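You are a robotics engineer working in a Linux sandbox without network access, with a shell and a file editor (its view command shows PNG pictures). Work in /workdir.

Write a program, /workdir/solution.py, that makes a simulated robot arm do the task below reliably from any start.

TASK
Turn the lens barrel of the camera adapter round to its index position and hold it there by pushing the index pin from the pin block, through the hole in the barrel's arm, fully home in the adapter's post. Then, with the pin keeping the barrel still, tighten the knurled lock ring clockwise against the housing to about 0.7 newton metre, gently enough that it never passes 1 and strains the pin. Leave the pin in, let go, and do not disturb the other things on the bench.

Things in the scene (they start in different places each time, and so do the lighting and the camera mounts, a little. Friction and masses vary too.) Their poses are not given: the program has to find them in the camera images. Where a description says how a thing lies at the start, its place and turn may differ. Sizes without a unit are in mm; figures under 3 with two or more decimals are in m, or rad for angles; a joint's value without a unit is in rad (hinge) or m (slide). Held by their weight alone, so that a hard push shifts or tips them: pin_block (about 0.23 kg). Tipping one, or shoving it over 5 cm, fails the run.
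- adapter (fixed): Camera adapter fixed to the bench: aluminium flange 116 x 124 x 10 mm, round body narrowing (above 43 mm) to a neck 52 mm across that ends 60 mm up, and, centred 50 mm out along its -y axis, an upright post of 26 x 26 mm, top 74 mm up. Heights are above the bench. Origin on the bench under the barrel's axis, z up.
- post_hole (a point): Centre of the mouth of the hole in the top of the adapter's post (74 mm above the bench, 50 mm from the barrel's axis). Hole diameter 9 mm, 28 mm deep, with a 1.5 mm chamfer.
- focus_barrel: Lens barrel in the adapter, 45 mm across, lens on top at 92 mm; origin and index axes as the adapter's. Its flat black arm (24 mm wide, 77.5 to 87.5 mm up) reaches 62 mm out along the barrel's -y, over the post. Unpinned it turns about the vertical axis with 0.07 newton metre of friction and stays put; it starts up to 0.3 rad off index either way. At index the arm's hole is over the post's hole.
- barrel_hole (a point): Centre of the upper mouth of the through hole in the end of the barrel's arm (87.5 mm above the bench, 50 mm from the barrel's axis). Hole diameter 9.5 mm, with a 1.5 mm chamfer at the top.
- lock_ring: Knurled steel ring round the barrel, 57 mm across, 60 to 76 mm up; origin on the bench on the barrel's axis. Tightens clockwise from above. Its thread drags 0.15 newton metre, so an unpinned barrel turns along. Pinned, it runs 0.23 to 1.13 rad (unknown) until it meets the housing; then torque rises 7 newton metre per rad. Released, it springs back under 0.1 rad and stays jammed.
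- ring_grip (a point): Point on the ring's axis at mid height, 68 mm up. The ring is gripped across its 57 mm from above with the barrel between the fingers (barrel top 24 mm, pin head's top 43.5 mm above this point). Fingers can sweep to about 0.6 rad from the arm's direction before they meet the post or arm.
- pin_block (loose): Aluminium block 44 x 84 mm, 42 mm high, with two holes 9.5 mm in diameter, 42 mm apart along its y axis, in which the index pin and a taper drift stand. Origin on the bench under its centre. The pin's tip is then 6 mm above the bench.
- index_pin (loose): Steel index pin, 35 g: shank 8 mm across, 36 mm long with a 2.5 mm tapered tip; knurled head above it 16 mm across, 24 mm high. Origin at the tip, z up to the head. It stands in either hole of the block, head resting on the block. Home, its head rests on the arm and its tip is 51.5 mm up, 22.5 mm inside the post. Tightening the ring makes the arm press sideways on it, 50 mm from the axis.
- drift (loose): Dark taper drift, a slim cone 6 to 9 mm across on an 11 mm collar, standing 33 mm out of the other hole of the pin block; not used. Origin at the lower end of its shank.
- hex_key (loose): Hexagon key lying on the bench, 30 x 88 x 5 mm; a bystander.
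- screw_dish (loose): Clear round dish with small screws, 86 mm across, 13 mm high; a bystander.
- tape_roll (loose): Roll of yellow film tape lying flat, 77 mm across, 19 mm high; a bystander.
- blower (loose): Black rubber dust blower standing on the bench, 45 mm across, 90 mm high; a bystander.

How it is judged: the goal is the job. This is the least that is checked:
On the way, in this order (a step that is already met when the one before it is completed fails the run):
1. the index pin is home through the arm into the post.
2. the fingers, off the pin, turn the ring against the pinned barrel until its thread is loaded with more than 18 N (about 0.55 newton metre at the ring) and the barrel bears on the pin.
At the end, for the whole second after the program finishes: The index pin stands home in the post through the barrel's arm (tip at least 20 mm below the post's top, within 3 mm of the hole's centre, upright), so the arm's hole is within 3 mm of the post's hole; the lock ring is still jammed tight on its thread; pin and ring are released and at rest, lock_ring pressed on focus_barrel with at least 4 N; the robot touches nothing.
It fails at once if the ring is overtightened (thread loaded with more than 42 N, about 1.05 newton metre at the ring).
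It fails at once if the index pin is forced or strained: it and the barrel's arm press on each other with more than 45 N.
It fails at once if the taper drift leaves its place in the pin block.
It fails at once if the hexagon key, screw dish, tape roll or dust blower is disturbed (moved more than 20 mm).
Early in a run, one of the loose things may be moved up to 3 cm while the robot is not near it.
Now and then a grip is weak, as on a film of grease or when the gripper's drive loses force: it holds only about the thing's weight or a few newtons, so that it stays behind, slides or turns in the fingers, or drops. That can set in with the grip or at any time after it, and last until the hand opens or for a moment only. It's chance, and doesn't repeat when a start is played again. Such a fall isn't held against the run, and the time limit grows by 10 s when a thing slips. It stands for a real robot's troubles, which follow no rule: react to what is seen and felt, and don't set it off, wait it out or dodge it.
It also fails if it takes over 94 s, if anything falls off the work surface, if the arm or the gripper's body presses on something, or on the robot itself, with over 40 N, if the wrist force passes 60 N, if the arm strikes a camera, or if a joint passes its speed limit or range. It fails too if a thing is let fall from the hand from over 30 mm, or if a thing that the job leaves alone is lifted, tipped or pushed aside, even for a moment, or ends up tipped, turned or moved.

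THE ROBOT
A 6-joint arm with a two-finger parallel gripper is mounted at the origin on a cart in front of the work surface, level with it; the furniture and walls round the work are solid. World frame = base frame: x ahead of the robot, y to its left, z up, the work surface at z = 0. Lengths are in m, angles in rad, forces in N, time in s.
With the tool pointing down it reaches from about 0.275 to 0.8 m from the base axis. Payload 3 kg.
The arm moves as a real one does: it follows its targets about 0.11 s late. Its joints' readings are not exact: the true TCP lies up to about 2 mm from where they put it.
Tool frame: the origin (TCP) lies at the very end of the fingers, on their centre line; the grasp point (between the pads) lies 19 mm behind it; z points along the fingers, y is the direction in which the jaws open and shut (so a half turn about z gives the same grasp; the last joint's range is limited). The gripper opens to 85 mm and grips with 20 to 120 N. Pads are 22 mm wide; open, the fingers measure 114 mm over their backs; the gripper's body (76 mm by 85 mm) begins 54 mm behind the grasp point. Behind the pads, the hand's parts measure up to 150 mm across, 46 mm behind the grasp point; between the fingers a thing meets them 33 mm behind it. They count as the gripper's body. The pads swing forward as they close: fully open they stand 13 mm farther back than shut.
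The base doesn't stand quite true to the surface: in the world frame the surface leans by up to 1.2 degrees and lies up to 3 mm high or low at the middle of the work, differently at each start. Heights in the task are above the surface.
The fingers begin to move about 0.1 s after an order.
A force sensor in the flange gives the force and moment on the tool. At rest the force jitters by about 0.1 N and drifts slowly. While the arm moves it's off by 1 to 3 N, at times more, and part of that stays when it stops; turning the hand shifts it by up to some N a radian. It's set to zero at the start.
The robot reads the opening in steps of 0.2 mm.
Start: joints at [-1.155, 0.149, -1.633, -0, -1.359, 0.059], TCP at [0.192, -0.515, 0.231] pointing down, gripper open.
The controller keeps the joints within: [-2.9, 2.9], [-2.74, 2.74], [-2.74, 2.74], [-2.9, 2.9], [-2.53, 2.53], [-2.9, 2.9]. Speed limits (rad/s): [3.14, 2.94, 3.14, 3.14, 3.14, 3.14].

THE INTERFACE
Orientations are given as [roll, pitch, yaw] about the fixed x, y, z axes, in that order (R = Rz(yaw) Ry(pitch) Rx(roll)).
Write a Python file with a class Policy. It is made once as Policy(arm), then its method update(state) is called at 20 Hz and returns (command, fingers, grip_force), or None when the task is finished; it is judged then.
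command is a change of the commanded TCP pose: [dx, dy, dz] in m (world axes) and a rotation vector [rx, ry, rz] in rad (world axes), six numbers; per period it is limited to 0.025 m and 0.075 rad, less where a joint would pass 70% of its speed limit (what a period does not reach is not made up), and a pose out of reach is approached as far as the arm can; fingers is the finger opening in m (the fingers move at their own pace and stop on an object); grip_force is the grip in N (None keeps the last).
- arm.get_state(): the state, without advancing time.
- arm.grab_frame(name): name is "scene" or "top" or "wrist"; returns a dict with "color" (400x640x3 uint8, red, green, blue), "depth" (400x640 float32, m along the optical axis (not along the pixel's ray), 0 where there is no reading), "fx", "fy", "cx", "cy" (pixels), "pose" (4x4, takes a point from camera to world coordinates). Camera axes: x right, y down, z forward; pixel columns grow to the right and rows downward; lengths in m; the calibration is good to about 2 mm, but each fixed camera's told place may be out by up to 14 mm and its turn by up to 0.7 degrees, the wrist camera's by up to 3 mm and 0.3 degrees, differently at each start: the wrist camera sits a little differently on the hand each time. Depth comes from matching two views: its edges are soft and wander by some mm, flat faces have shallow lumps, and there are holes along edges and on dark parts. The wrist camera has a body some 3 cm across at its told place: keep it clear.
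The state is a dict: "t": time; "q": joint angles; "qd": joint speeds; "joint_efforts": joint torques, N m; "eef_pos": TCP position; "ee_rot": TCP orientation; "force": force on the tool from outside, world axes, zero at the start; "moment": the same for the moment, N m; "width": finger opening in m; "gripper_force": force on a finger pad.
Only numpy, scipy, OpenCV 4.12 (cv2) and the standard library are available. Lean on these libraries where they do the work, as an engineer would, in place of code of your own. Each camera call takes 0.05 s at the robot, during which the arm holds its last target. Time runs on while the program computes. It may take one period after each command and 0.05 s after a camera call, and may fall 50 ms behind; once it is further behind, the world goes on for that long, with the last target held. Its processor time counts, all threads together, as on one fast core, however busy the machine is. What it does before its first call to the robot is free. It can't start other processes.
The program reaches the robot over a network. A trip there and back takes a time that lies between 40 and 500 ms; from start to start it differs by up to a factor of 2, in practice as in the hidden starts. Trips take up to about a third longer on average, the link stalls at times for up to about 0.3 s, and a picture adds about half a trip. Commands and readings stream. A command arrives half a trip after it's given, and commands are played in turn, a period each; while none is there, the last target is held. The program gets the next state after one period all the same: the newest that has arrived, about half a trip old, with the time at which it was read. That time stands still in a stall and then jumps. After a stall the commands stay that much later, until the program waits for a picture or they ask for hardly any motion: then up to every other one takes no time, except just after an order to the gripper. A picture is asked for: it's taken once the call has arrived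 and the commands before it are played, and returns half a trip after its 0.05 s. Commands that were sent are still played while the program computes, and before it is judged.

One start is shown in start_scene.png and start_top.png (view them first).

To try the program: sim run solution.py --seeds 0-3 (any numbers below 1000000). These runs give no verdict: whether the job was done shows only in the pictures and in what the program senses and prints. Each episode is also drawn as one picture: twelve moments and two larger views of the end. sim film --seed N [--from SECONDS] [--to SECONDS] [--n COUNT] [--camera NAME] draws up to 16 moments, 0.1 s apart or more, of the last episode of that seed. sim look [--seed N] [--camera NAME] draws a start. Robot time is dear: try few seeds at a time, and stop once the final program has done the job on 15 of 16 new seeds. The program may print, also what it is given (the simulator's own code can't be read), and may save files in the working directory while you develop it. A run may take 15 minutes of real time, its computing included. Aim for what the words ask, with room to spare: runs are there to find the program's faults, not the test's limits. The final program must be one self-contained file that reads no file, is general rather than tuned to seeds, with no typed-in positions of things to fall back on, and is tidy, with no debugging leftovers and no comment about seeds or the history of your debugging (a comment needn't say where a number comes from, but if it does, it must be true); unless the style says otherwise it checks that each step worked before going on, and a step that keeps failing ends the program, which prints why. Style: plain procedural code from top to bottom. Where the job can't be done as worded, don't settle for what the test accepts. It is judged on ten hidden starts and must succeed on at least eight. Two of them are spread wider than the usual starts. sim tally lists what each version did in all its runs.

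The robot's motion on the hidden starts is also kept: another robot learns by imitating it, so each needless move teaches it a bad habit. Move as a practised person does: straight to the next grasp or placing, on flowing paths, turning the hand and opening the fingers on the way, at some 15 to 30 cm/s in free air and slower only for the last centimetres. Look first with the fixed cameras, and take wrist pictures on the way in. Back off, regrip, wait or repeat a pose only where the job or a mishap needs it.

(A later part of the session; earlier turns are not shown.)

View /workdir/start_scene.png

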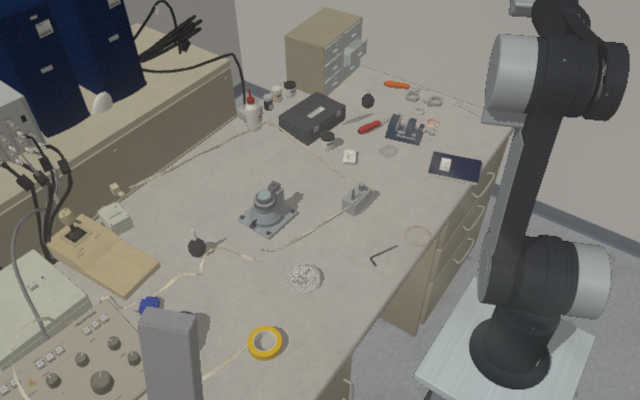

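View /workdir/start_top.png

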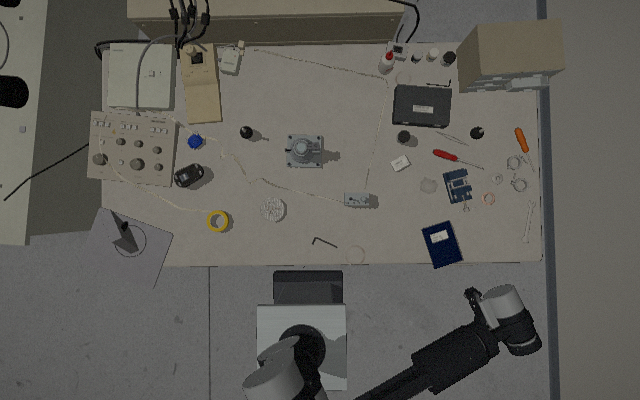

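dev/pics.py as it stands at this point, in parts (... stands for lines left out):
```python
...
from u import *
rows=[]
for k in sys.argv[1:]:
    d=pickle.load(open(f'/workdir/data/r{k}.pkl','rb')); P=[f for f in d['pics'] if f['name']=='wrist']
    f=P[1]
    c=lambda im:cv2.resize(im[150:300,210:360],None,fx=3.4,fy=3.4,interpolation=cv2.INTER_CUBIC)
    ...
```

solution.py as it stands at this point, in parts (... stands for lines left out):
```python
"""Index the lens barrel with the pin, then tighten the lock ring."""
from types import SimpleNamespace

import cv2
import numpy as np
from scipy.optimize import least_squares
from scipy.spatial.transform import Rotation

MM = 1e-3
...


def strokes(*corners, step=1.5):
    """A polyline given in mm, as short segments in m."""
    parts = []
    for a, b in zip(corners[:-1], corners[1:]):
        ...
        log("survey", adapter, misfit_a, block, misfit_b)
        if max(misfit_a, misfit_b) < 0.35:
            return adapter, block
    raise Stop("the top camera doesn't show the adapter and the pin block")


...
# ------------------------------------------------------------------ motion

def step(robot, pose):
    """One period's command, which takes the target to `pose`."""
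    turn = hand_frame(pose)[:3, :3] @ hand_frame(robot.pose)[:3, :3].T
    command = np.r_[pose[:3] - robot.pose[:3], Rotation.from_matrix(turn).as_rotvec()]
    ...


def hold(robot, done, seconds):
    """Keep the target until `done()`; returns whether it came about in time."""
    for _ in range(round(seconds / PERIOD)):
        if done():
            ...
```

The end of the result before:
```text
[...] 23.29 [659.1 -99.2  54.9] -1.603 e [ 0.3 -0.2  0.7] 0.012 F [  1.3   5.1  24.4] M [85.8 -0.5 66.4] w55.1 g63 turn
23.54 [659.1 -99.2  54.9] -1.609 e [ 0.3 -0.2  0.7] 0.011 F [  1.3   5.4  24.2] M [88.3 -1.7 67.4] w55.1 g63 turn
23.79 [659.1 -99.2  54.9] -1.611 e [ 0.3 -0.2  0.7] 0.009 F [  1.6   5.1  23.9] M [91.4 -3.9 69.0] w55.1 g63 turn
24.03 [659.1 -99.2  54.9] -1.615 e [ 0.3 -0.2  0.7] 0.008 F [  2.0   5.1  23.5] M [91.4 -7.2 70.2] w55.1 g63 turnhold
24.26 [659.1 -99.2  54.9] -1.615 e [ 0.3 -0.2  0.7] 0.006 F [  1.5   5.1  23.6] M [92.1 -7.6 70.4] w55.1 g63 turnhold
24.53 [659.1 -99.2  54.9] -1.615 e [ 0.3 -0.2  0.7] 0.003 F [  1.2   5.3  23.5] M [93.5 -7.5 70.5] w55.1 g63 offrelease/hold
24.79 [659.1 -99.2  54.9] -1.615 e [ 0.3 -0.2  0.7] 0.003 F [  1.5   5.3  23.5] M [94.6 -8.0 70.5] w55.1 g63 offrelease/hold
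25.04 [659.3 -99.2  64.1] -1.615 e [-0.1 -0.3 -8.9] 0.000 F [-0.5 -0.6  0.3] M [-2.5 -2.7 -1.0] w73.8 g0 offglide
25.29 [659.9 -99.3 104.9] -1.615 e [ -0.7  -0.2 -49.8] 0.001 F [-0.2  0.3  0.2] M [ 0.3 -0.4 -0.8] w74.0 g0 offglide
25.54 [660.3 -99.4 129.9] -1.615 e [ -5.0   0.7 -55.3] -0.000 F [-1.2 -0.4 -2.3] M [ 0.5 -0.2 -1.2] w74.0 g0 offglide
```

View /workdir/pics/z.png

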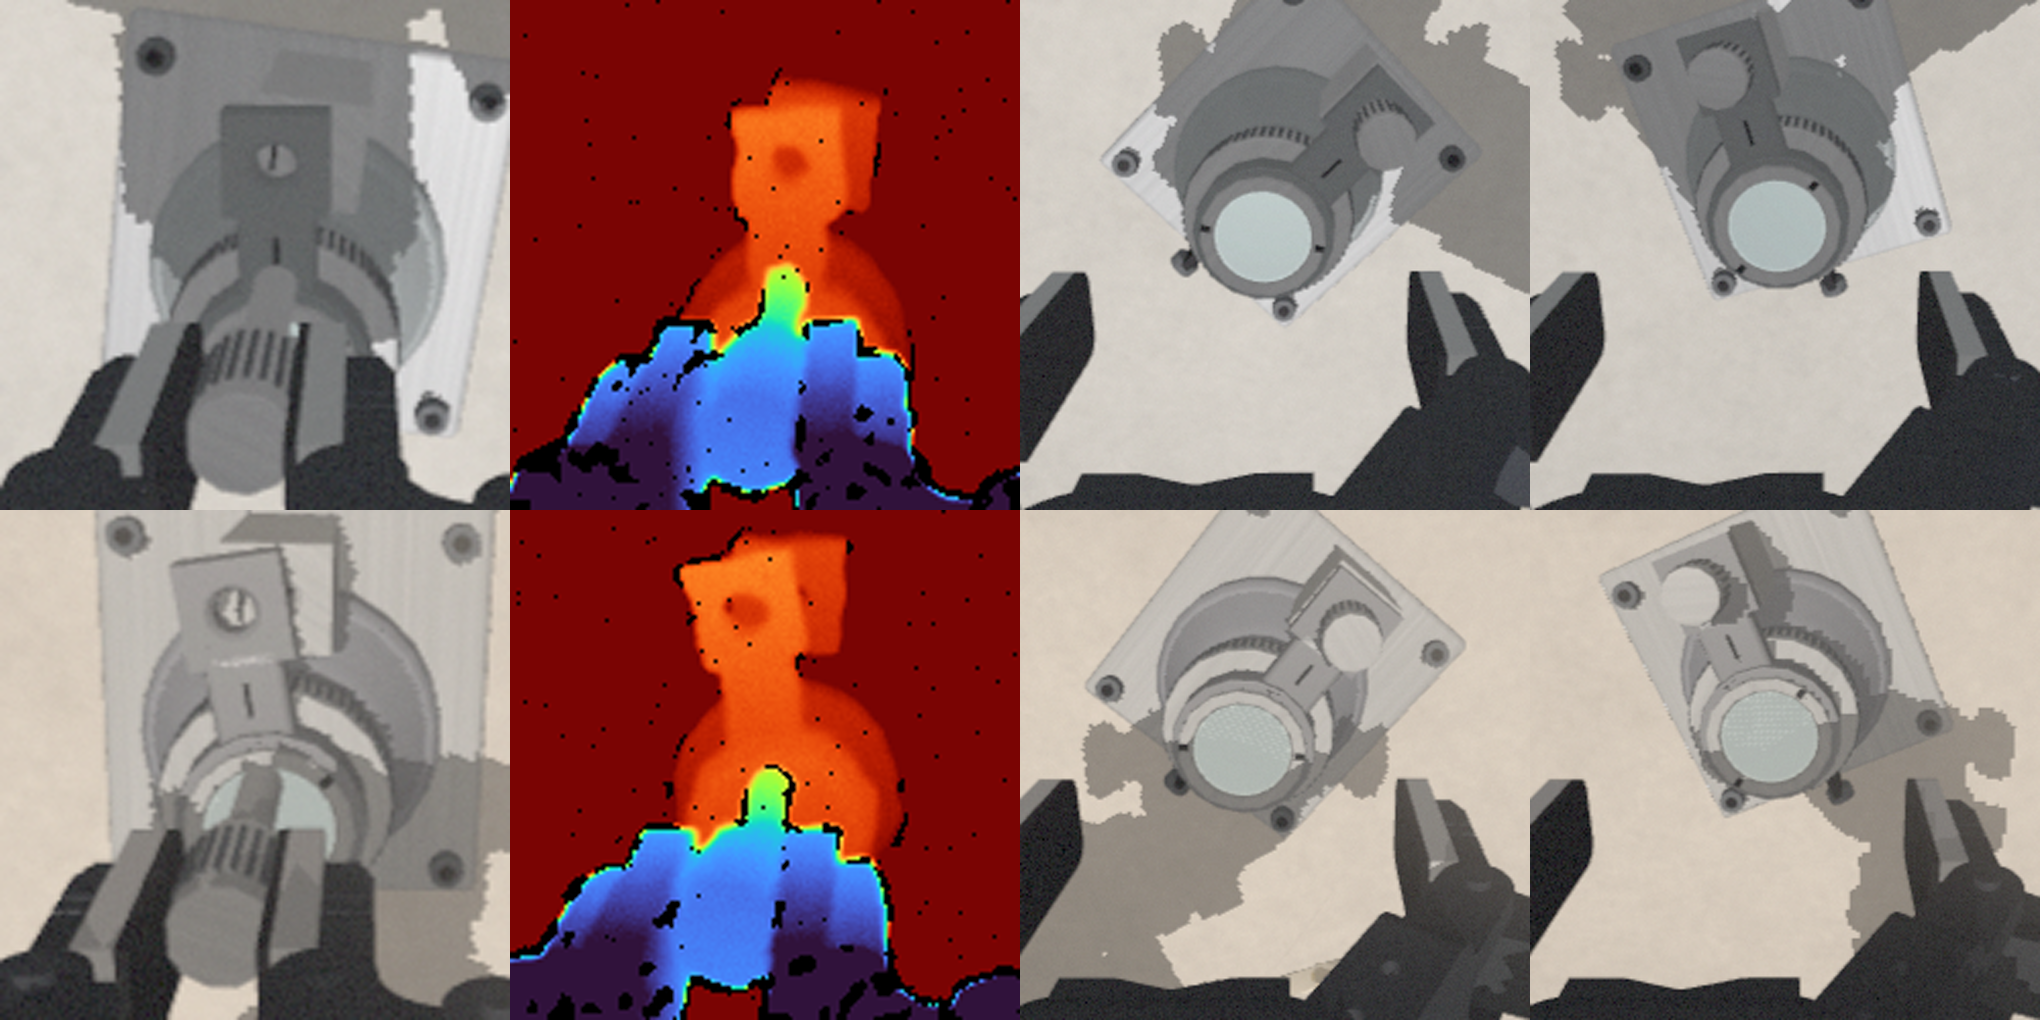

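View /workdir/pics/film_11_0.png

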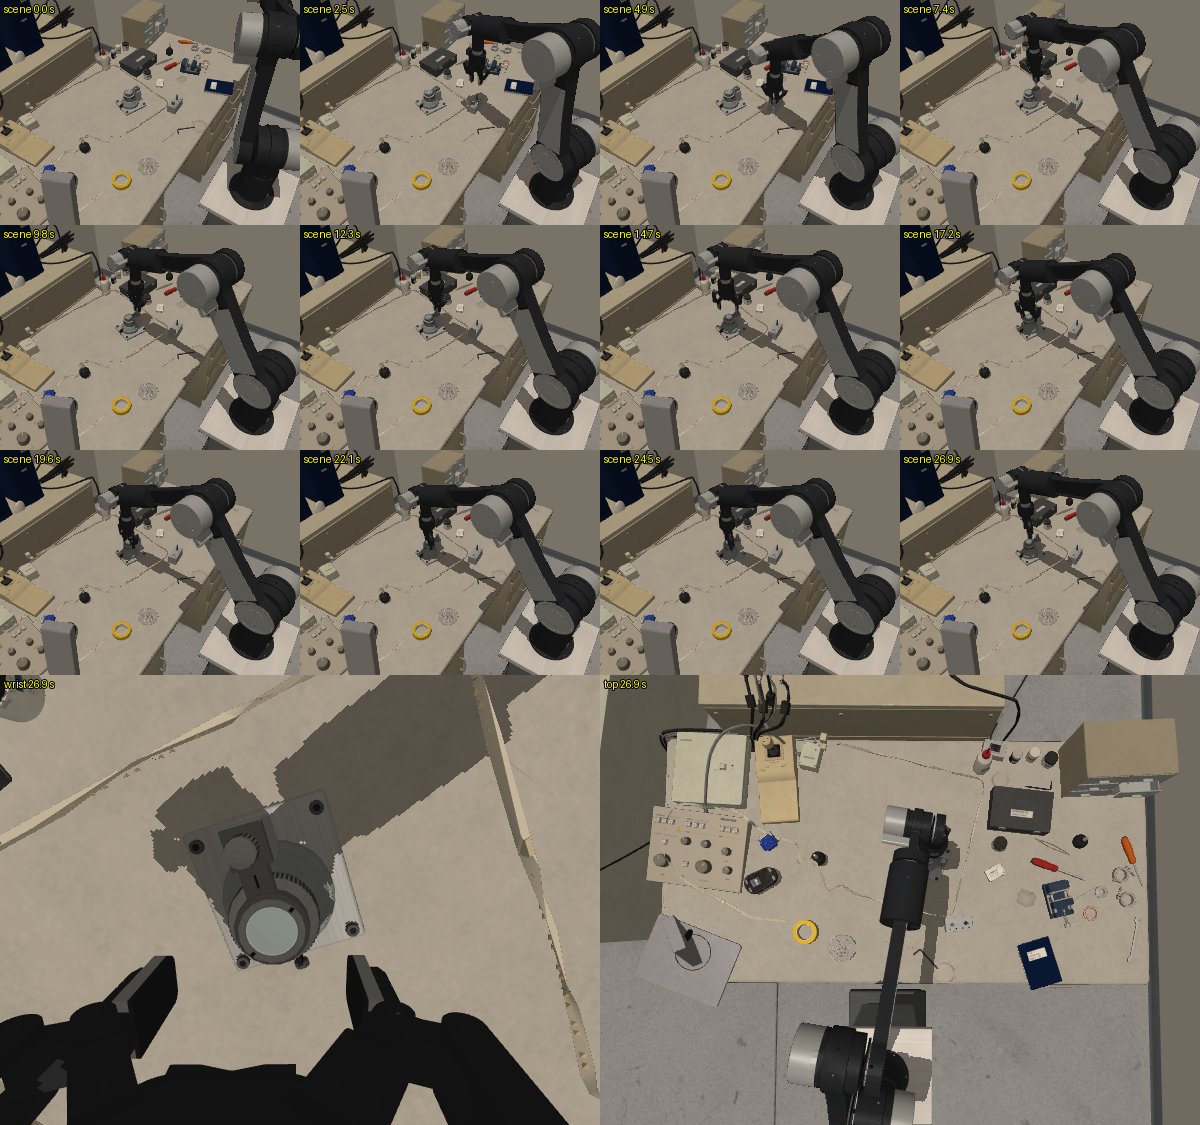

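```bash
cd /workdir; cat > solution.py <<'E'
"""Index the lens barrel with the pin, then tighten the lock ring.

The top camera finds the adapter and the pin block; wrist pictures on the way in refine them.
The pin's tip goes into the hole in the barrel's arm, swings the arm round to index, and is
pushed home in the post. The ring is then turned by feel. Steps that move the robot are
generators which yield one command per period.
"""
from types import SimpleNamespace

import cv2
import numpy as np
from scipy import ndimage
from scipy.optimize import least_squares
from scipy.spatial.transform import Rotation

MM = 1e-3
PERIOD = 0.05
TRIES = 4

# The parts; heights are above the bench.
BLOCK_TOP = 42 * MM
POST_TOP = 74 * MM
ARM_TOP = 87.5 * MM
HOLE = (0.0, -50 * MM)
SHANK, HEAD, HEAD_RADIUS = 36 * MM, 24 * MM, 8 * MM
HOME = ARM_TOP - SHANK
RING_SIZE = 57 * MM

# The hand: the wrist camera's told mount, and how far the pads' side faces lie towards it.
CAMERA_PLACE = np.array([70.45, 17.61, -143.25]) * MM
CAMERA_PITCH = 0.2798
PAD_FACE = 10.55 * MM
WRIST_RANGE = 2.8

# Handling the pin.
PIN_OPENING, PIN_GRIP = 36 * MM, 25.0
PIN_BITE = 18 * MM          # length of the head between the pads
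HOVER = 122 * MM            # height of the tip for the picture over the adapter
PUSH_LEAD = 7 * MM          # how far the target may run ahead of the hand while pushing
TOUCH, PUSH = 5.0, 15.0     # N: counts as contact; the push aimed at against an obstacle

# Handling the ring.
RING_OPENING, RING_GRIP = 74 * MM, 55.0
RING_LEVEL = 56 * MM        # height of the TCP
SWEEP = 0.8                 # rad either side of jaws square to the barrel's arm
TORQUE = 0.70
TWIST_STIFFNESS = 3.0       # N m/rad, an upper bound for thread and hand in series


class Stop(Exception):
    """A step can't be completed."""


# ---------------------------------------------------------------- geometry

def frame(rotvec=(0, 0, 0), place=(0, 0, 0)):
    matrix = np.eye(4)
    matrix[:3, :3] = cv2.Rodrigues(np.array(rotvec, float))[0]
    matrix[:3, 3] = place
    return matrix


def flat(x, y, turn):
    return frame((0, 0, turn), (x, y, 0))


def carry(matrix, points):
    return np.asarray(points) @ matrix[:3, :3].T + matrix[:3, 3]


def rotvec_between(start, end):
    return Rotation.from_matrix(end[:3, :3] @ start[:3, :3].T).as_rotvec()


def hand_frame(pose):
    """A hand pose is [x, y, z, lean about x, lean about y, yaw]; without lean it points down."""
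    return frame((*pose[3:5], 0), pose[:3]) @ frame((0, 0, pose[5])) @ frame((np.pi, 0, 0))


def measured_frame(state):
    return frame(Rotation.from_euler("xyz", state["ee_rot"]).as_rotvec(), state["eef_pos"])


def hand_pose(bench, place, yaw, tilt=0.0, point=(0, 0, 0)):
    """The pose that puts the tool's `point` at `place` on the bench, tilted about the jaws' axis.

    A positive tilt swings the fingers away from the camera's side.
    """
    lean = rotvec_between(np.eye(4), bench)[:2] + tilt * np.array([-np.sin(yaw), np.cos(yaw)])
    pose = np.r_[carry(bench, place), lean, yaw]
    return shifted(pose, -hand_frame(pose)[:3, :3] @ point)


def shifted(pose, change):
    return pose + np.r_[change, 0, 0, 0]


def yaw_limits(place):
    """The yaws that the last joint allows over `place`."""
    return np.arctan2(place[1], place[0]) + np.array([-WRIST_RANGE, WRIST_RANGE])


def choose_yaw(yaw, place, near, spare=0.0):
    """Of the allowed yaws a half turn apart, the one closest to `near`."""
    low, high = yaw_limits(place)
    return min((y for y in yaw + np.pi * np.arange(-3, 4) if low + spare < y < high - spare),
               key=lambda y: abs(y - near))


# ------------------------------------------------- models of the parts, mm

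def strokes(*corners, step=1.5):
    """A polyline given in mm, as short segments in m."""
    parts = []
    for a, b in zip(corners[:-1], corners[1:]):
        p = np.linspace(a, b, max(2, int(np.linalg.norm(np.subtract(b, a)) / step) + 1))
        parts.append(np.stack([p[:-1], p[1:]], 1))
    return np.vstack(parts) * MM


def rectangle(x0, x1, y0, y1, z, step=1.5):
    return strokes((x0, y0, z), (x1, y0, z), (x1, y1, z), (x0, y1, z), (x0, y0, z), step=step)


def circle(radius, z, count=48):
    a = np.linspace(0, 2 * np.pi, count + 1)
    return strokes(*np.c_[radius * np.cos(a), radius * np.sin(a), np.full(count + 1, z)], step=np.inf)


def adapter_heights(x, y):
    r = np.hypot(x, y)
    post = (abs(x) < 13) & (y < 0) & (y > -63)
    flange = (abs(x) < 58) & (abs(y + 6) < 62)
    return np.select([r < 22.5, post, r < 28.5, r < 42, flange], [92, 85, 76, 35, 10], 0)


def block_heights(x, y):
    return 44 * ((abs(x) < 23) & (abs(y) < 43))


def lying_pin_heights(x, y):
    """About the middle of the pin, its tip towards +x."""
    return np.select([(abs(x + 18) < 12) & (abs(y) < 8), (abs(x) < 30) & (abs(y) < 4)], [15, 11], 0)


def pin_distance(points, centre, axis):
    """Signed distance to a pin whose head has this centre and whose tip lies along `axis`, in m."""
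    along = (points - centre) @ axis
    across = np.linalg.norm(points - centre - np.outer(along, axis), axis=1)
    head = np.maximum(across - HEAD_RADIUS, abs(along) - HEAD / 2)
    shank = np.maximum(across - 4 * MM, abs(along - (HEAD + SHANK) / 2) - SHANK / 2)
    return np.minimum(head, shank)


CAMERA = frame((0, -CAMERA_PITCH, 0), CAMERA_PLACE) @ frame((0, 0, np.pi / 2))
HOUSING_EDGES = np.vstack([rectangle(-58, 58, -68, 56, 10, step=4),     # flange
                           rectangle(-13, 13, -63, -37, 74),            # post
                           circle(28.5, 76)])                           # ring
BARREL_EDGES = np.vstack([strokes((-12, -38, 87.5), (-12, -62, 87.5), (12, -62, 87.5), (12, -38, 87.5)),
                          strokes((-8, -25, 87.5), (-8, -37, 87.5)),
                          strokes((8, -25, 87.5), (8, -37, 87.5)),
                          circle(15, 92)])                              # lens
HEAD_EDGES = circle(8, 0, count=32)


# -------------------------------------------------------------- perception

def camera_points(picture):
    depth = picture["depth"]
    v, u = np.indices(depth.shape, dtype=np.float32)
    x, y = (u - picture["cx"]) / picture["fx"], (v - picture["cy"]) / picture["fy"]
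    return np.dstack([x * depth, y * depth, depth])


def make_view(picture):
    """A picture with its points given in a frame that lies on the bench."""
    local, valid = camera_points(picture), picture["depth"] > 0
    low = carry(picture["pose"], local[::4, ::4][valid[::4, ::4]])
    low = low[(abs(low[:, 2]) < 0.05) & (abs(np.hypot(low[:, 0], low[:, 1]) - 0.56) < 0.29)]
    if len(low) < 300:
        raise Stop("the camera doesn't show the bench")
    basis = np.c_[low[:, :2], np.ones(len(low))]
    plane = np.array([0, 0, np.median(low[:, 2])])
    for tolerance in (0.02, 0.01, 0.006, 0.004):
        on = abs(low[:, 2] - basis @ plane) < tolerance
        plane = np.linalg.lstsq(basis[on], low[on, 2], rcond=None)[0]
    bench = frame((plane[1], -plane[0], 0), (0, 0, plane[2]))
    pose = np.linalg.inv(bench) @ picture["pose"]
    points = cv2.transform(local, pose[:3])
    height = np.where(valid, points[..., 2], 0).astype(np.float32)
    return SimpleNamespace(
        bench=bench, to_camera=np.linalg.inv(pose), points=points[valid],
        height=np.where(valid, height, cv2.dilate(height, np.ones((3, 3)))),
        shade=np.log(picture["color"].astype(np.float32) + 12),
        focal=np.array([picture["fx"], picture["fy"]]), centre=np.array([picture["cx"], picture["cy"]]))


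def mount_error(picture, opening):
    """How far the pads' grey side faces appear from where they are (tool frame), or None."""
    valid = picture["depth"] > 0
    points = carry(CAMERA, camera_points(picture)[valid])
    band = (abs(points[:, 2] + 20 * MM) < 10 * MM) & (abs(points[:, 0] - PAD_FACE) < 6 * MM)
    points, grey = points[band], picture["color"][valid][band].mean(1)
    centres = []
    for side in (-1, 1):
        pad = abs(side * points[:, 1] - opening / 2 - 4.1 * MM) < 7 * MM
        if pad.sum() < 100:
            return None
        centres.append(np.median(points[pad & (grey > 0.7 * np.percentile(grey[pad], 90))], axis=0))
    error = np.r_[np.mean(centres, axis=0)[:2] - (PAD_FACE, 0), 0]
    return error if np.linalg.norm(error) < 5 * MM else None


def wrist_view(robot):
    """Take a wrist picture; the first one that shows the pads also corrects the camera's mount."""
    picture = robot.arm.grab_frame("wrist")
    robot.state = robot.arm.get_state()
    if robot.mount_error is None:
        robot.mount_error = mount_error(picture, robot.state["width"])
    hand = picture["pose"] @ np.linalg.inv(CAMERA)
    mount = CAMERA if robot.mount_error is None else frame(place=-robot.mount_error) @ CAMERA
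    view = make_view(dict(picture, pose=hand @ mount))
    view.to_tool = np.linalg.inv(hand) @ view.bench
    return view


def project(view, points):
    local = carry(view.to_camera, points)
    return local[..., :2] / local[..., 2:] * view.focal + view.centre


def points_near(points, centre, radius, low, high):
    points = points[(points[:, 2] > low) & (points[:, 2] < high)]
    return points[np.hypot(*(points[:, :2] - centre[:2]).T) < radius]


def height_map(points, centre, half, cell):
    """Mean height (mm) on a grid reaching `half` cells from `centre`, and which cells were seen."""
    size = 2 * half + 1
    cells = np.rint((points[:, :2] - centre[:2]) / cell).astype(int) + half
    inside = ((cells >= 0) & (cells < size)).all(1)
    index = np.ravel_multi_index(cells[inside].T, size)
    count = np.bincount(index, minlength=size.prod()).reshape(size)
    total = np.bincount(index, np.clip(points[inside, 2] / MM, 0, 130), size.prod()).reshape(size)
    return np.float32(total / np.maximum(count, 1)), count > 0


def match_shape(points, heights, radius, turns, centre, reach, cell=4 * MM):
    """Best (x, y, turn) of a height template within `reach` of `centre`, and its relative misfit."""
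    margin, span = int(radius / cell), (np.full(2, reach) / cell).astype(int)
    height, seen = height_map(points, centre, span + margin, cell)
    weight = np.where(seen, np.float32(1), np.float32(0.4))
    x, y = np.mgrid[-margin:margin + 1, -margin:margin + 1] * cell / MM
    energy = cv2.matchTemplate(height ** 2, np.ones(x.shape, np.float32), cv2.TM_CCORR)
    misfit = []
    for turn in turns:
        c, s = np.cos(turn), np.sin(turn)
        shape = cv2.GaussianBlur(np.float32(heights(c * x + s * y, c * y - s * x)), (0, 0), 0.8)
        cost = (energy - 2 * cv2.matchTemplate(height, shape, cv2.TM_CCORR)
                + cv2.matchTemplate(weight, shape ** 2, cv2.TM_CCORR))
        misfit.append(cost / (shape ** 2).sum())
    k, i, j = np.unravel_index(np.argmin(misfit), np.shape(misfit))
    return np.r_[centre[:2] + ((i, j) - span) * cell, turns[k]], misfit[k][i, j]


def find_edges(view, segments, reach, by_colour):
    """Search across each visible segment for an edge: which were found, their pixels and normals."""
    ends = project(view, segments)
    middle, along = ends.mean(1), ends[:, 1] - ends[:, 0]
    normal = np.c_[-along[:, 1], along[:, 0]] / np.linalg.norm(along, axis=1, keepdims=True)
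    shift = np.arange(-reach - 1, reach + 1.01, 0.25)
    pixels = np.float32(middle[:, None] + normal[:, None] * shift[:, None])
    drop = segments[:, :1, 2] - cv2.remap(view.height, pixels, None, cv2.INTER_LINEAR)
    if by_colour:
        profile = cv2.remap(view.shade, pixels, None, cv2.INTER_LINEAR)
    else:
        profile = 0.4 * np.clip(drop / (8 * MM), 0, 1)[..., None]
    in_image = ((middle > 3) & (middle < np.array(view.height.shape[::-1]) - 4)).all(1)
    visible = in_image & (drop[:, len(shift) // 2] > -6 * MM)
    strength, shift = np.linalg.norm(profile[:, 6:] - profile[:, :-6], axis=2), shift[3:-3]
    best = np.argmax(strength * np.exp(-0.5 * (shift / reach) ** 2), axis=1)
    peak = strength[np.arange(len(best)), best]
    weight = np.clip(strength - 0.6 * peak[:, None], 0, None) * (abs(shift - shift[best, None]) < 1.1)
    offset = weight @ shift / (weight.sum(1) + 1e-9)
    found = np.flatnonzero(visible & (peak > 0.07) & (best > 0) & (best < len(shift) - 1))
    return found, (middle + normal * offset[:, None])[found], normal[found]


def fit_edges(view, model, guess, scale):
    """Fit the segments model(x) to the depth edges, then to the colour edges too.

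    Returns x and the share of the model that lies on an edge.
    """
    x = guess
    for reach, kinds in ((8, [False]), (4, [False]), (2.5, [False, True]), (2, [False, True])):
        segments = model(x)
        edges = [find_edges(view, segments, reach, by_colour) for by_colour in kinds]
        found, pixel, normal = map(np.concatenate, zip(*edges))

        def residual(y):
            miss = ((project(view, model(y)[found].mean(1)) - pixel) * normal).sum(1)
            return np.r_[miss, 0.3 * (y - guess) / scale]

        fit = least_squares(residual, x, x_scale=scale, loss="cauchy", f_scale=reach / 4, max_nfev=10, ftol=1e-3)
        x = fit.x
    return x, np.sum(abs(fit.fun[:len(found)]) < 0.8) / (2 * len(segments))


def survey(robot):
    """Rough (x, y, turn) of the adapter and the pin block anywhere in reach, from the top camera."""
    area = np.array([0.52, 0.0]), (0.27, 0.5)
    for _ in range(TRIES):
        points = make_view(robot.arm.grab_frame("top")).points
        adapter, misfit_a = match_shape(points, adapter_heights, 0.072, np.arange(-24, 24) * np.pi / 24, *area)
        block, misfit_b = match_shape(points, block_heights, 0.056, np.arange(-8, 8) * np.pi / 16, *area)
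        log("survey", adapter, misfit_a, block, misfit_b)
        if max(misfit_a, misfit_b) < 0.35:
            return SimpleNamespace(adapter=adapter, swing=adapter[2], block=block, bench=np.eye(4))
    raise Stop("the top camera doesn't show the adapter and the pin block")


def find_adapter(view, scene):
    """Refine the adapter's place and the barrel's turn (`swing`); returns whether they were found."""
    points = view.points[view.points[:, 2] < 0.097]
    turns = scene.adapter[2] + np.linspace(-0.5, 0.5, 11)
    start, misfit = match_shape(points, adapter_heights, 0.072, turns, scene.adapter, 0.05)
    arm = points_near(points, start, 66 * MM, ARM_TOP - 3 * MM, ARM_TOP + 3 * MM)[:, :2] - start[:2]
    arm = arm[np.hypot(*arm.T) > 35 * MM]
    if len(arm) < 50:
        return False
    swing = np.unwrap([start[2], np.arctan2(arm[:, 0].mean(), -arm[:, 1].mean())])[1]

    def model(x):
        return np.vstack([carry(flat(*x[:3]), HOUSING_EDGES), carry(flat(*x[:2], x[3]), BARREL_EDGES)])

    scale = np.array([0.01, 0.01, 0.3, 0.3])
    fits = [fit_edges(view, model, np.r_[start[:2], swing + off, swing], scale) for off in (-0.2, 0, 0.2)]
    x, share = max(fits, key=lambda fit: fit[1])
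    log("adapter", start, round(misfit, 2), x * 1000, np.array([f[1] for f in fits]))
    if share < 0.28:
        return False
    scene.adapter, scene.swing, scene.bench = x[:3], x[3], view.bench
    return True


def find_standing_pin(view, place, low, high, turn):
    """An upright pin near `place` whose head's top is between two heights, or None."""
    points = points_near(view.points, place, 16 * MM, low, high)
    if len(points) < 80:
        return None
    top = points[abs(points[:, 2] - np.percentile(points[:, 2], 70)) < 2 * MM]
    if len(top) < 80:
        return None
    start = np.median(top, axis=0).astype(float)
    x, share = fit_edges(view, lambda p: HEAD_EDGES + (*p, start[2]), start[:2], 3 * MM)
    log("head", start * 1000, x * 1000, round(share, 2), len(top))
    return SimpleNamespace(lying=False, place=np.r_[x, start[2]], turn=turn) if share > 0.25 else None


def find_pin_in_block(view, scene):
    """Refine the block's place, and return the pin if it stands in it."""
    points = view.points[view.points[:, 2] < 0.055]
    block, misfit = match_shape(points, block_heights, 0.056, np.arange(-16, 16) * np.pi / 32, scene.block, 0.07)
    log("block", block, misfit)
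    if misfit > 0.35:
        return None
    scene.block, scene.bench = block, view.bench
    level = BLOCK_TOP + HEAD
    holes = carry(flat(*block), [(0, -21 * MM, 0), (0, 21 * MM, 0)])
    hole = max(holes, key=lambda h: len(points_near(view.points, h, 13 * MM, level - 2 * MM, level + 2 * MM)))
    return find_standing_pin(view, hole, level - 5 * MM, level + 5 * MM, block[2])


def find_pin_in_arm(view, scene):
    """Refine the adapter's place, and return the pin if it stands in the barrel's arm."""
    if not find_adapter(view, scene):
        return None
    hole = carry(flat(*scene.adapter[:2], scene.swing), (*HOLE, 0))
    return find_standing_pin(view, hole, ARM_TOP + HEAD - 5 * MM, POST_TOP + SHANK + HEAD + 4 * MM, scene.adapter[2])


def is_home(pin, scene):
    miss = pin.place - carry(flat(*scene.adapter), (*HOLE, ARM_TOP + HEAD))
    log("home?", miss * 1000)
    return not pin.lying and np.hypot(*miss[:2]) < 6 * MM and miss[2] < 1.5 * MM


def find_lying_pin(view, scene, centre):
    """A pin that lies on the bench near `centre`: its head's centre and its tip's direction, or None."""
    points = points_near(view.points, centre, 0.33, -0.01, 0.02)
    x, y, _ = carry(np.linalg.inv(flat(*scene.adapter)), points).T / MM
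    points = points[(abs(x) > 61) | (abs(y + 6) > 65)]
    start, misfit = match_shape(points, lying_pin_heights, 0.034, np.arange(-12, 12) * np.pi / 12, centre, 0.25, 2.5 * MM)
    log("lying", start, misfit)
    if misfit > 0.35:
        return None
    near = points_near(points, start, 36 * MM, 6 * MM, 20 * MM)
    guess = np.r_[carry(flat(*start), (-SHANK / 2, 0, 0))[:2], start[2]]
    fit = least_squares(lambda x: pin_distance(near, (*x[:2], HEAD_RADIUS), flat(*x)[:3, 0]), guess,
                        x_scale=(MM, MM, 0.03), loss="cauchy", f_scale=MM, max_nfev=25)
    log("   fit", fit.x, np.sum(abs(fit.fun) < 1.5 * MM), len(near))
    if np.sum(abs(fit.fun) < 1.5 * MM) < 120:
        return None
    scene.bench = view.bench
    return SimpleNamespace(lying=True, place=np.r_[fit.x[:2], HEAD_RADIUS], turn=fit.x[2])


def find_held_pin(view, held):
    """The pin in the hand as (x, y, z of its head's centre in the tool frame, tilt), or None."""
    points = carry(view.to_tool, view.points[view.points[:, 2] > 0.097])
    points = points[(abs(points) < (60 * MM, 5.5 * MM, 70 * MM)).all(1) & (points[:, 2] > -40 * MM)][::2]
    if len(points) < 100:
        return None
    scale = np.array([MM, MM, MM, 0.03])

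    def residual(x):
        return np.r_[pin_distance(points, x[:3], pin_axis(x)) / MM, 3 * x[1] / MM, 0.3 * (x - held) / scale]

    starts = [held + (0, 0, slid, turned) for slid, turned in ((0, 0), (9 * MM, 0), (0, 0.4), (0, -0.4))]
    fit = min((least_squares(residual, x, x_scale=scale, loss="cauchy", f_scale=0.7, max_nfev=15, ftol=1e-3)
               for x in starts), key=lambda fit: fit.cost)
    share = np.mean(abs(fit.fun[:len(points)]) < 1.2)
    log("held", held * 1000, fit.x * 1000, "tip", pin_tip(held) * 1000, pin_tip(fit.x) * 1000, round(share, 2), len(points))
    return fit.x if share > 0.5 else None


def pin_axis(held):
    return np.array([np.sin(held[3]), 0, np.cos(held[3])])


def pin_tip(held):
    return held[:3] + (HEAD / 2 + SHANK) * pin_axis(held)


def find_clear_spot(view, near):
    """The closest place where the pin can lie, its tip to the right, with room for a tilted hand."""
    cell, half = 5 * MM, 70
    height, seen = height_map(view.points[view.points[:, 2] < 0.11], near, np.full(2, half), cell)
    tall = ndimage.binary_opening((height > 15) | ~seen, np.ones((4, 4)))
    low = (height > 2.5) & (height < 15) & ~ndimage.binary_dilation(height > 15, iterations=2)
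    spots = near[:2] + np.moveaxis(np.mgrid[-half:half + 1, -half:half + 1], 0, -1) * cell
    distance, reach = np.linalg.norm(spots - near[:2], axis=2), np.linalg.norm(spots, axis=2)
    hand_room = np.roll(ndimage.distance_transform_edt(~tall) * cell - 0.075, -int(0.04 / cell), axis=1)
    pin_room = ndimage.distance_transform_edt(~(tall | low & (distance > 0.055))) * cell - 0.05
    room = np.where(abs(reach - 0.54) < 0.15, np.minimum(hand_room, pin_room), -1)
    best = np.argmax(np.minimum(room, 0.01) - 0.01 * distance)
    log("spot", spots.reshape(-1, 2)[best], room.flat[best])
    if room.flat[best] < -0.01:
        raise Stop("there is no room on the bench to take a new grip on the pin")
    return spots.reshape(-1, 2)[best]


# ------------------------------------------------------------------ motion

def step(robot, pose):
    """One period's command, which takes the target to `pose`."""
    command = np.r_[pose[:3] - robot.pose[:3], rotvec_between(hand_frame(robot.pose), hand_frame(pose))]
    robot.pose = pose
    return command, robot.opening, robot.grip


def glide(robot, *legs, abort=None):
    """Follow legs of (pose, mean speed), overlapped to round the corners; False if `abort()` cut in."""
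    start = here = robot.pose
    moves, end, last = [], 0.0, 0.0
    for goal, speed in legs:
        change = goal - here
        distance, turn = np.linalg.norm(change[:3]), np.linalg.norm(change[3:5]) + abs(change[5])
        duration = max(distance / speed, 2.4 * np.sqrt(distance), turn / 0.85, 0.2)
        begin = end - 0.4 * min(duration, last)
        moves.append((begin, duration, change))
        here, end, last = goal, begin + duration, duration
    t = np.arange(1, np.ceil(end / PERIOD) + 1) * PERIOD
    for offset in sum(np.outer(1 - np.cos(np.pi * np.clip((t - b) / d, 0, 1)), c / 2) for b, d, c in moves):
        if abort and abort():
            return False
        yield step(robot, start + offset)
    return True


def hold(robot, done, seconds):
    """Keep the target until `done()`; returns whether it came about in time."""
    for _ in range(round(seconds / PERIOD)):
        if done():
            return True
        yield step(robot, robot.pose)
    return False


def close(robot, grip, size):
    """Close on a thing `size` across; returns whether it is between the pads."""
    robot.opening, robot.grip = 0.0, grip

    def closed():
        width = robot.state["width"]
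        return width < size - 5 * MM or (width < size + 2 * MM and robot.state["gripper_force"] > 0.6 * grip)

    yield from hold(robot, closed, 1.5)
    return abs(robot.state["width"] - size) < 4 * MM


def release(robot, opening):
    clear = min(robot.state["width"] + 3 * MM, opening - MM)
    robot.opening = opening
    if not (yield from hold(robot, lambda: robot.state["width"] > clear, 2.5)):
        raise Stop("the fingers don't open")


def give_way(force, dead):
    """One period's shift of the target along a force, for the part of it beyond `dead`."""
    return (force - np.clip(force, -dead, dead)) * 0.25 * MM * PERIOD


def press(robot, goal, up, zero, seat=0.0):
    """Push down to `goal` by feel, and return how far above it the hand stopped.

    The target never runs far ahead of the hand as last read, which bounds the force whatever
    the link's delay. Contact within `seat` of the goal ends the push; elsewhere the hand gives
    way sideways, and stops only if it gets no further.
    """
    def lined_up():
        return np.linalg.norm(np.cross(robot.state["eef_pos"] - goal[:3], up)) < 2 * MM

    yield from hold(robot, lined_up, 0.8)
    level, aside, trail = (robot.pose - goal)[:3] @ up, np.zeros(3), []
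    for _ in range(round(8 / PERIOD)):
        left = (robot.state["eef_pos"] - goal[:3]) @ up
        load = robot.state["force"] - zero
        push = load @ up
        trail.append(left)
        stuck = len(trail) > 15 and trail[-15] - left < 0.3 * MM
        if left < 1.5 * MM or (push > TOUCH and (left < seat or stuck)):
            break
        wanted = max(left - PUSH_LEAD * (1 - max(push - 2, 0) / PUSH), 0)
        speed = 0.008 if level < seat - 3 * MM else 0.03
        level += np.clip(wanted - level, -speed * PERIOD, 0.06 * PERIOD if push > TOUCH else 0)
        aside = np.clip(aside + give_way(load - push * up, 3.0), -3 * MM, 3 * MM)
        yield step(robot, shifted(goal, aside + level * up))
    if push > TOUCH:
        yield step(robot, shifted(goal, aside + left * up))
    log("press", round(left * 1000, 1), round(push, 1), aside * 1000, len(trail))
    return left


def pin_lost(robot):
    return robot.state["width"] < 10 * MM


def look_down(robot, scene, place, yaw, height):
    """Go over `place`, rising first if need be, and take a wrist picture."""
    goal = hand_pose(scene.bench, (*place[:2], height), yaw)
    legs = [(shifted(robot.pose, (0, 0, 0.14 - robot.pose[2])), 0.15)] if robot.pose[2] < 0.13 else []
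    yield from glide(robot, *legs, (goal, 0.22))
    return wrist_view(robot)


# ----------------------------------------------------------------- the pin

def look_at_block(robot, scene):
    """The pin as it stands in the block, or None. A second look allows for a block that has moved."""
    robot.opening = PIN_OPENING
    for height in (0.155, 0.19):
        yaw = choose_yaw(scene.block[2] + np.pi / 2, scene.block, robot.pose[5])
        view = yield from look_down(robot, scene, scene.block, yaw, height)
        pin = find_pin_in_block(view, scene)
        if pin:
            return pin
    return None


def search_pin(robot, scene):
    """Find the pin after it has left the fingers: first where that happened, then further afield."""
    places = [robot.state["eef_pos"], scene.block, scene.adapter, scene.adapter + (0, 0.15, 0)]
    robot.opening = PIN_OPENING
    for place in places:
        yaw = np.clip(robot.pose[5], *yaw_limits(place))
        view = yield from look_down(robot, scene, place, yaw, 0.2)
        pin = find_pin_in_block(view, scene) or find_pin_in_arm(view, scene) or find_lying_pin(view, scene, place)
        if pin:
            return pin
    raise Stop("the pin can't be found standing in a hole or lying on the bench")


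def grasp_standing_pin(robot, scene, pin):
    """Take the pin by its head; returns how it is held, or None."""
    yaw = choose_yaw(pin.turn + np.pi / 2, pin.place, robot.pose[5])
    grasp = hand_pose(scene.bench, pin.place - (0, 0, PIN_BITE), yaw)
    above = shifted(grasp, (PIN_BITE + 12 * MM) * scene.bench[:3, 2])
    robot.opening = PIN_OPENING
    legs = [(np.r_[above[:2], max(above[2], 0.15), above[3:]], 0.2)] if np.hypot(*(above - robot.pose)[:2]) > 0.07 else []
    yield from glide(robot, *legs, (above, 0.15), (grasp, 0.05))
    if not (yield from close(robot, PIN_GRIP, 2 * HEAD_RADIUS)):
        return None
    centre = carry(np.linalg.inv(measured_frame(robot.state)) @ scene.bench, pin.place - (0, 0, HEAD / 2))
    return np.array([centre[0], 0, centre[2], 0])


def grasp_lying_pin(robot, scene, pin):
    """Lay the fallen pin in a clear spot and take it there with the hand tilted half way.

    Tilting the hand as far the other way then holds it upright. Returns how it is held, or None.
    """
    low, high = yaw_limits(pin.place)
    yaw = np.clip(np.unwrap([(low + high) / 2, pin.turn])[1], low, high)
    view = yield from look_down(robot, scene, pin.place, yaw, 0.17)
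    pin = find_lying_pin(view, scene, pin.place)
    if pin is None:
        return None
    spot = find_clear_spot(view, pin.place)
    bench, up, zero = scene.bench, scene.bench[:3, 2], robot.state["force"]
    yaw = np.clip(np.unwrap([yaw, pin.turn])[1], low, high)
    grasp = hand_pose(bench, (*pin.place[:2], 0), yaw)
    yield from glide(robot, (shifted(grasp, 0.06 * up), 0.15), (shifted(grasp, 0.014 * up), 0.06))
    if (yield from press(robot, shifted(grasp, -3 * MM * up), up, zero, seat=0.02)) > 9 * MM:
        return None
    floor = (robot.state["eef_pos"] - grasp[:3]) @ up
    grasp = shifted(grasp, (floor + 2.5 * MM) * up)
    yield from glide(robot, (grasp, 0.02))
    if not (yield from close(robot, PIN_GRIP, 2 * HEAD_RADIUS)):
        return None

    yaw, tilt = -np.pi / 2, np.pi / 4
    lay = hand_pose(bench, (*spot, floor + 3.5 * MM), yaw)
    if not (yield from glide(robot, (shifted(grasp, 0.12 * up), 0.15), (shifted(lay, 0.12 * up), 0.2),
                             (shifted(lay, 0.015 * up), 0.12), (lay, 0.02), abort=lambda: pin_lost(robot))):
        return None
    yield from release(robot, 24 * MM)
    held = np.array([0.6 * MM, 0, -1.5 * MM, tilt])
    grasp = hand_pose(bench, (*spot, floor + 9.5 * MM), yaw, -tilt, held[:3])
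    yield from glide(robot, (shifted(lay, 0.01 * up), 0.03), (shifted(grasp, 0.004 * up), 0.05), (grasp, 0.01))
    return held if (yield from close(robot, PIN_GRIP, 2 * HEAD_RADIUS)) else None


def insert_pin(robot, scene, held):
    """Carry the pin to the adapter, swing the barrel to index with it, and push it home.

    Returns whether it went in; if not, it has left the fingers.
    """
    up = scene.bench[:3, 2]
    yaw = choose_yaw(scene.adapter[2] - np.pi / 2, scene.adapter, robot.pose[5])

    def tip_at(turn, height, inset=0.0):
        place = carry(flat(*scene.adapter[:2], turn), (0, HOLE[1] + inset, height))
        return hand_pose(scene.bench, place, yaw, held[3], pin_tip(held))

    def lost():
        return pin_lost(robot)

    for _ in range(TRIES):
        drawn = shifted(robot.pose, 0.04 * up)
        clear = [(shifted(drawn, (0.145 - drawn[2]) * up), 0.15)] if drawn[2] < 0.13 else []
        if not (yield from glide(robot, (drawn, 0.07), *clear, (tip_at(scene.swing, HOVER, 8 * MM), 0.2), abort=lost)):
            return False
        view = wrist_view(robot)
        if lost():
            return False
        seen = find_held_pin(view, held)
        if not find_adapter(view, scene) or seen is None:
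            print("The picture over the adapter is unclear; looking again.")
            continue
        held, zero = seen, robot.state["force"]

        depth = ARM_TOP - 7.5 * MM
        yield from glide(robot, (tip_at(scene.swing, ARM_TOP + 6 * MM), 0.08), abort=lost)
        if not lost() and (yield from press(robot, tip_at(scene.swing, depth), up, zero)) < 3 * MM:
            arc = np.linspace(scene.swing, scene.adapter[2], 3)[1:]
            yield from glide(robot, *[(tip_at(turn, depth), 0.025) for turn in arc])
            left = yield from press(robot, tip_at(scene.adapter[2], HOME - 4 * MM), up, zero, seat=7 * MM)
            if left < 19 * MM:
                return True
        if lost():
            return False
        print("The pin didn't go in; drawing it back to look again.")
    raise Stop("the pin doesn't go into the post")


# ---------------------------------------------------------------- the ring

def ring_sweep(robot, scene):
    """First and last yaw of a clockwise sweep that keeps the fingers off the post and the arm."""
    square = choose_yaw(scene.adapter[2] - np.pi / 2, scene.adapter, robot.pose[5], spare=0.2)
    return np.clip((square + SWEEP, square - SWEEP), *yaw_limits(scene.adapter))


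def leave_pin(robot, scene, yaw):
    """Let go, move over the ring, and return the pin if it is seen standing in the arm."""
    yield from release(robot, RING_OPENING)
    back = shifted(robot.pose, -0.025 * hand_frame(robot.pose)[:3, 2])
    yield from glide(robot, (back, 0.1), (hand_pose(scene.bench, (*scene.adapter[:2], 0.13), yaw), 0.15))
    return find_pin_in_arm(wrist_view(robot), scene)


def recent(robot, key, count):
    return np.median([state[key] for state in robot.history[-count:]], axis=0)


def turn_ring(robot, up, last):
    """Grip the ring and turn it clockwise; returns whether the torque came up.

    The target leads the hand as last read by no more than the twist that would bring the
    torque to its goal, so a late reading can't cause an overshoot.
    """
    start = robot.pose
    holding = yield from close(robot, RING_GRIP, RING_SIZE)
    if not holding:
        return False
    free = [state for state in robot.history[-20:] if state["gripper_force"] < 1][-6:] or robot.history[-20:-15]
    force_zero, moment_zero = (np.median([state[key] for state in free], axis=0) for key in ("force", "moment"))
    angles, torques, peak, slipping = [], [], 0.0, 0
    for _ in range(round(12 / PERIOD)):
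        turned = rotvec_between(measured_frame(robot.state), hand_frame(start)) @ up
        load = robot.state["force"] - force_zero
        angles.append(turned)
        torques.append((robot.state["moment"] - moment_zero) @ up)
        torque = torques[-1] - sensor_drift(np.array(angles), np.array(torques))
        if torque > TORQUE - 0.02:
            log("turned", turned, torque, torques[-1], load)
            return True
        peak = max(peak, torque)
        slipping = slipping + 1 if torque < peak - 0.12 or robot.state["gripper_force"] < 0.3 * RING_GRIP else 0
        if slipping > 10 or start[5] - turned < last + 0.02 or np.linalg.norm(load) > 48:
            break
        wanted = max(start[5] - turned - (TORQUE + 0.05 - torque) / TWIST_STIFFNESS, last)
        pose = shifted(robot.pose, give_way(load, 10.0))
        pose[5] += np.clip(wanted - pose[5], -0.45 * PERIOD, 0)
        yield step(robot, pose)
    log("no torque", turned, torque, peak, slipping, load)
    return False


def sensor_drift(angles, torques):
    """The thread's drag is steady, so a change in it over the free run is the sensor's drift."""
    early = torques[(angles > 0.12) & (angles < 0.25)]
    late = torques[(angles > max(0.25, angles[-1] - 0.45)) & (angles < angles[-1] - 0.3)]
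    if min(len(early), len(late)) < 3:
        return 0.0
    return np.clip(np.median(late) - np.median(early), -0.08, 0.08)


def tighten_ring(robot, scene, first, last):
    up, yaw = scene.bench[:3, 2], first
    for _ in range(TRIES):
        yield from glide(robot, (hand_pose(scene.bench, (*scene.adapter[:2], RING_LEVEL), yaw), 0.08))
        tight = yield from turn_ring(robot, up, last)
        yield from release(robot, RING_OPENING)
        gripping = [state["moment"] @ up for state in robot.history[-30:] if state["gripper_force"] > 0.5 * RING_GRIP]
        yield from hold(robot, lambda: robot.state["width"] > RING_OPENING - 2 * MM, 0.3)
        torque = np.median(gripping[-4:]) - recent(robot, "moment", 3) @ up if gripping else 0.0
        if tight and torque > TORQUE - 0.1:
            return torque
        print(f"The ring took only {torque:.2f} N m; taking a new grip.")
        yaw = max(robot.pose[5], last + 0.45) if tight else first
    raise Stop("the ring doesn't come tight")


# ----------------------------------------------------------------- the job

def job(robot):
    scene = survey(robot)
    pin = yield from look_at_block(robot, scene)

    for _ in range(TRIES):
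        pin = pin or (yield from search_pin(robot, scene))
        held = yield from (grasp_lying_pin if pin.lying else grasp_standing_pin)(robot, scene, pin)
        pin = None
        if held is not None and (yield from insert_pin(robot, scene, held)):
            first, last = ring_sweep(robot, scene)
            pin = yield from leave_pin(robot, scene, first)
            if pin and is_home(pin, scene):
                break
        print("The pin isn't home; fetching it again.")
    else:
        raise Stop("the pin keeps slipping")

    torque = yield from tighten_ring(robot, scene, first, last)

    yield from glide(robot, (shifted(robot.pose, 0.075 * scene.bench[:3, 2]), 0.12))
    pin = find_pin_in_arm(wrist_view(robot), scene)
    if not (pin and is_home(pin, scene)):
        raise Stop("the pin isn't seen home after the tightening")
    print(f"Done: the pin is home and the ring was tightened to {torque:.2f} N m.")


def log(*a):
    print(*a)


class Policy:
    def __init__(self, arm):
        state = arm.get_state()
        self.robot = SimpleNamespace(arm=arm, state=state, history=[], mount_error=None,
                                     pose=np.r_[state["eef_pos"], 0, 0, state["ee_rot"][2]],
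                                     opening=state["width"], grip=PIN_GRIP)
        self.steps = job(self.robot)

    def update(self, state):
        self.robot.state = state
        self.robot.history.append(state)
        try:
            return next(self.steps, None)
        except Stop as reason:
            print(f"Stopped: {reason}.")
            return None
E
cat > dev/t6.py <<'E'
import sys,pickle,time; sys.path.insert(0,'/workdir')
from solution import *
np.set_printoptions(precision=2,suppress=True,linewidth=220)
class A:
    def __init__(s,f): s.f=f; s.i=-1
    def grab_frame(s,n): s.i+=1; return s.f[s.i]
    def get_state(s): return s.f[s.i]['st']
for k,h in ((0,[-.43,0,42.6-48]),(1,[-.23,0,43.2-48])):
    d=pickle.load(open(f'/workdir/data/r{k}.pkl','rb')); r=SimpleNamespace(arm=A(d['pics']),mount_error=None)
    sc=survey(r); find_pin_in_block(wrist_view(r),sc); t=time.time(); v=wrist_view(r)
    for dz,tl in ((0,0),(-10,0),(0,.3)): find_held_pin(v,np.r_[h,0]*MM+[0,0,dz*MM,tl])
    find_adapter(v,sc); print(time.time()-t)
    for i in range(2): is_home(find_pin_in_arm(wrist_view(r),sc),sc)
E
OMP_NUM_THREADS=1 python3 dev/t6.py
```

```text
survey [ 0.7  -0.14 -0.26] 0.08726409 [ 0.5  -0.24  0.  ] 0.092583194
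block [ 0.49 -0.24  0.1 ] 0.10499085
head [ 485.88 -221.01   65.81] [ 485.53 -221.22] 0.59 209
held [-0.43  0.   -5.4   0.  ] [-1.33  0.17 -5.79 -3.62] tip [-0.43  0.   42.6 ] [-1.51  0.17 42.21] 0.89 640
held [ -0.43   0.   -15.4    0.  ] [-1.34  0.17 -5.79 -3.55] tip [-0.43  0.   32.6 ] [-1.51  0.17 42.21] 0.89 640
held [ -0.43   0.    -5.4  300.  ] [-1.33  0.17 -5.79 -3.6 ] tip [13.75  0.   40.46] [-1.51  0.17 42.21] 0.89 640
adapter [ 0.69 -0.14 -0.36] 0.26 [ 692.42 -139.04 -386.1  -255.91] [0.38 0.38 0.24]
0.1292426586151123
adapter [ 0.69 -0.14 -0.39] 0.08 [ 692.87 -138.47 -389.44 -365.44] [0.47 0.46 0.46]
head [ 674.61 -185.18  111.66] [ 674.64 -185.  ] 0.75 542
home? [ 0.76 -0.27  0.16]
adapter [ 0.69 -0.14 -0.39] 0.07 [ 692.46 -138.58 -386.63 -435.48] [0.41 0.47 0.47]
head [ 670.71 -183.99  112.05] [ 670.82 -183.93] 0.58 593
home? [-2.79  0.96  0.55]
survey [ 0.65 -0.08  0.39] 0.05097618 [ 0.55 -0.26 -0.2 ] 0.11884679
block [ 0.56 -0.28 -0.2 ] 0.15885274
head [ 550.84 -300.65   65.74] [ 551.64 -300.91] 0.48 257
held [-0.23  0.   -4.8   0.  ] [ -0.15  -0.    -4.81 -16.86] tip [-0.23  0.   43.2 ] [-0.96 -0.   43.18] 0.91 612
held [ -0.23   0.   -14.8    0.  ] [ -0.15  -0.    -4.81 -16.87] tip [-0.23  0.   33.2 ] [-0.96 -0.   43.18] 0.91 612
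held [ -0.23   0.    -4.8  300.  ] [ -0.15  -0.    -4.81 -16.95] tip [13.95  0.   41.06] [-0.96 -0.   43.18] 0.91 612
adapter [ 0.66 -0.1   0.39] 0.18 [658.02 -99.11 362.25 522.86] [0.48 0.48 0.26]
0.12088346481323242
adapter [ 0.65 -0.1   0.46] 0.08 [658.23 -99.06 359.9  372.1 ] [0.48 0.49 0.45]
head [ 676.65 -146.24  111.34] [ 676.52 -145.95] 0.55 562
home? [ 0.68 -0.09 -0.16]
adapter [ 0.66 -0.1   0.36] 0.08 [657.87 -98.97 358.69 328.66] [0.28 0.42 0.42]
head [ 672.96 -147.03  111.53] [ 672.79 -146.57] 0.48 575
home? [-2.63 -0.79  0.03]
```

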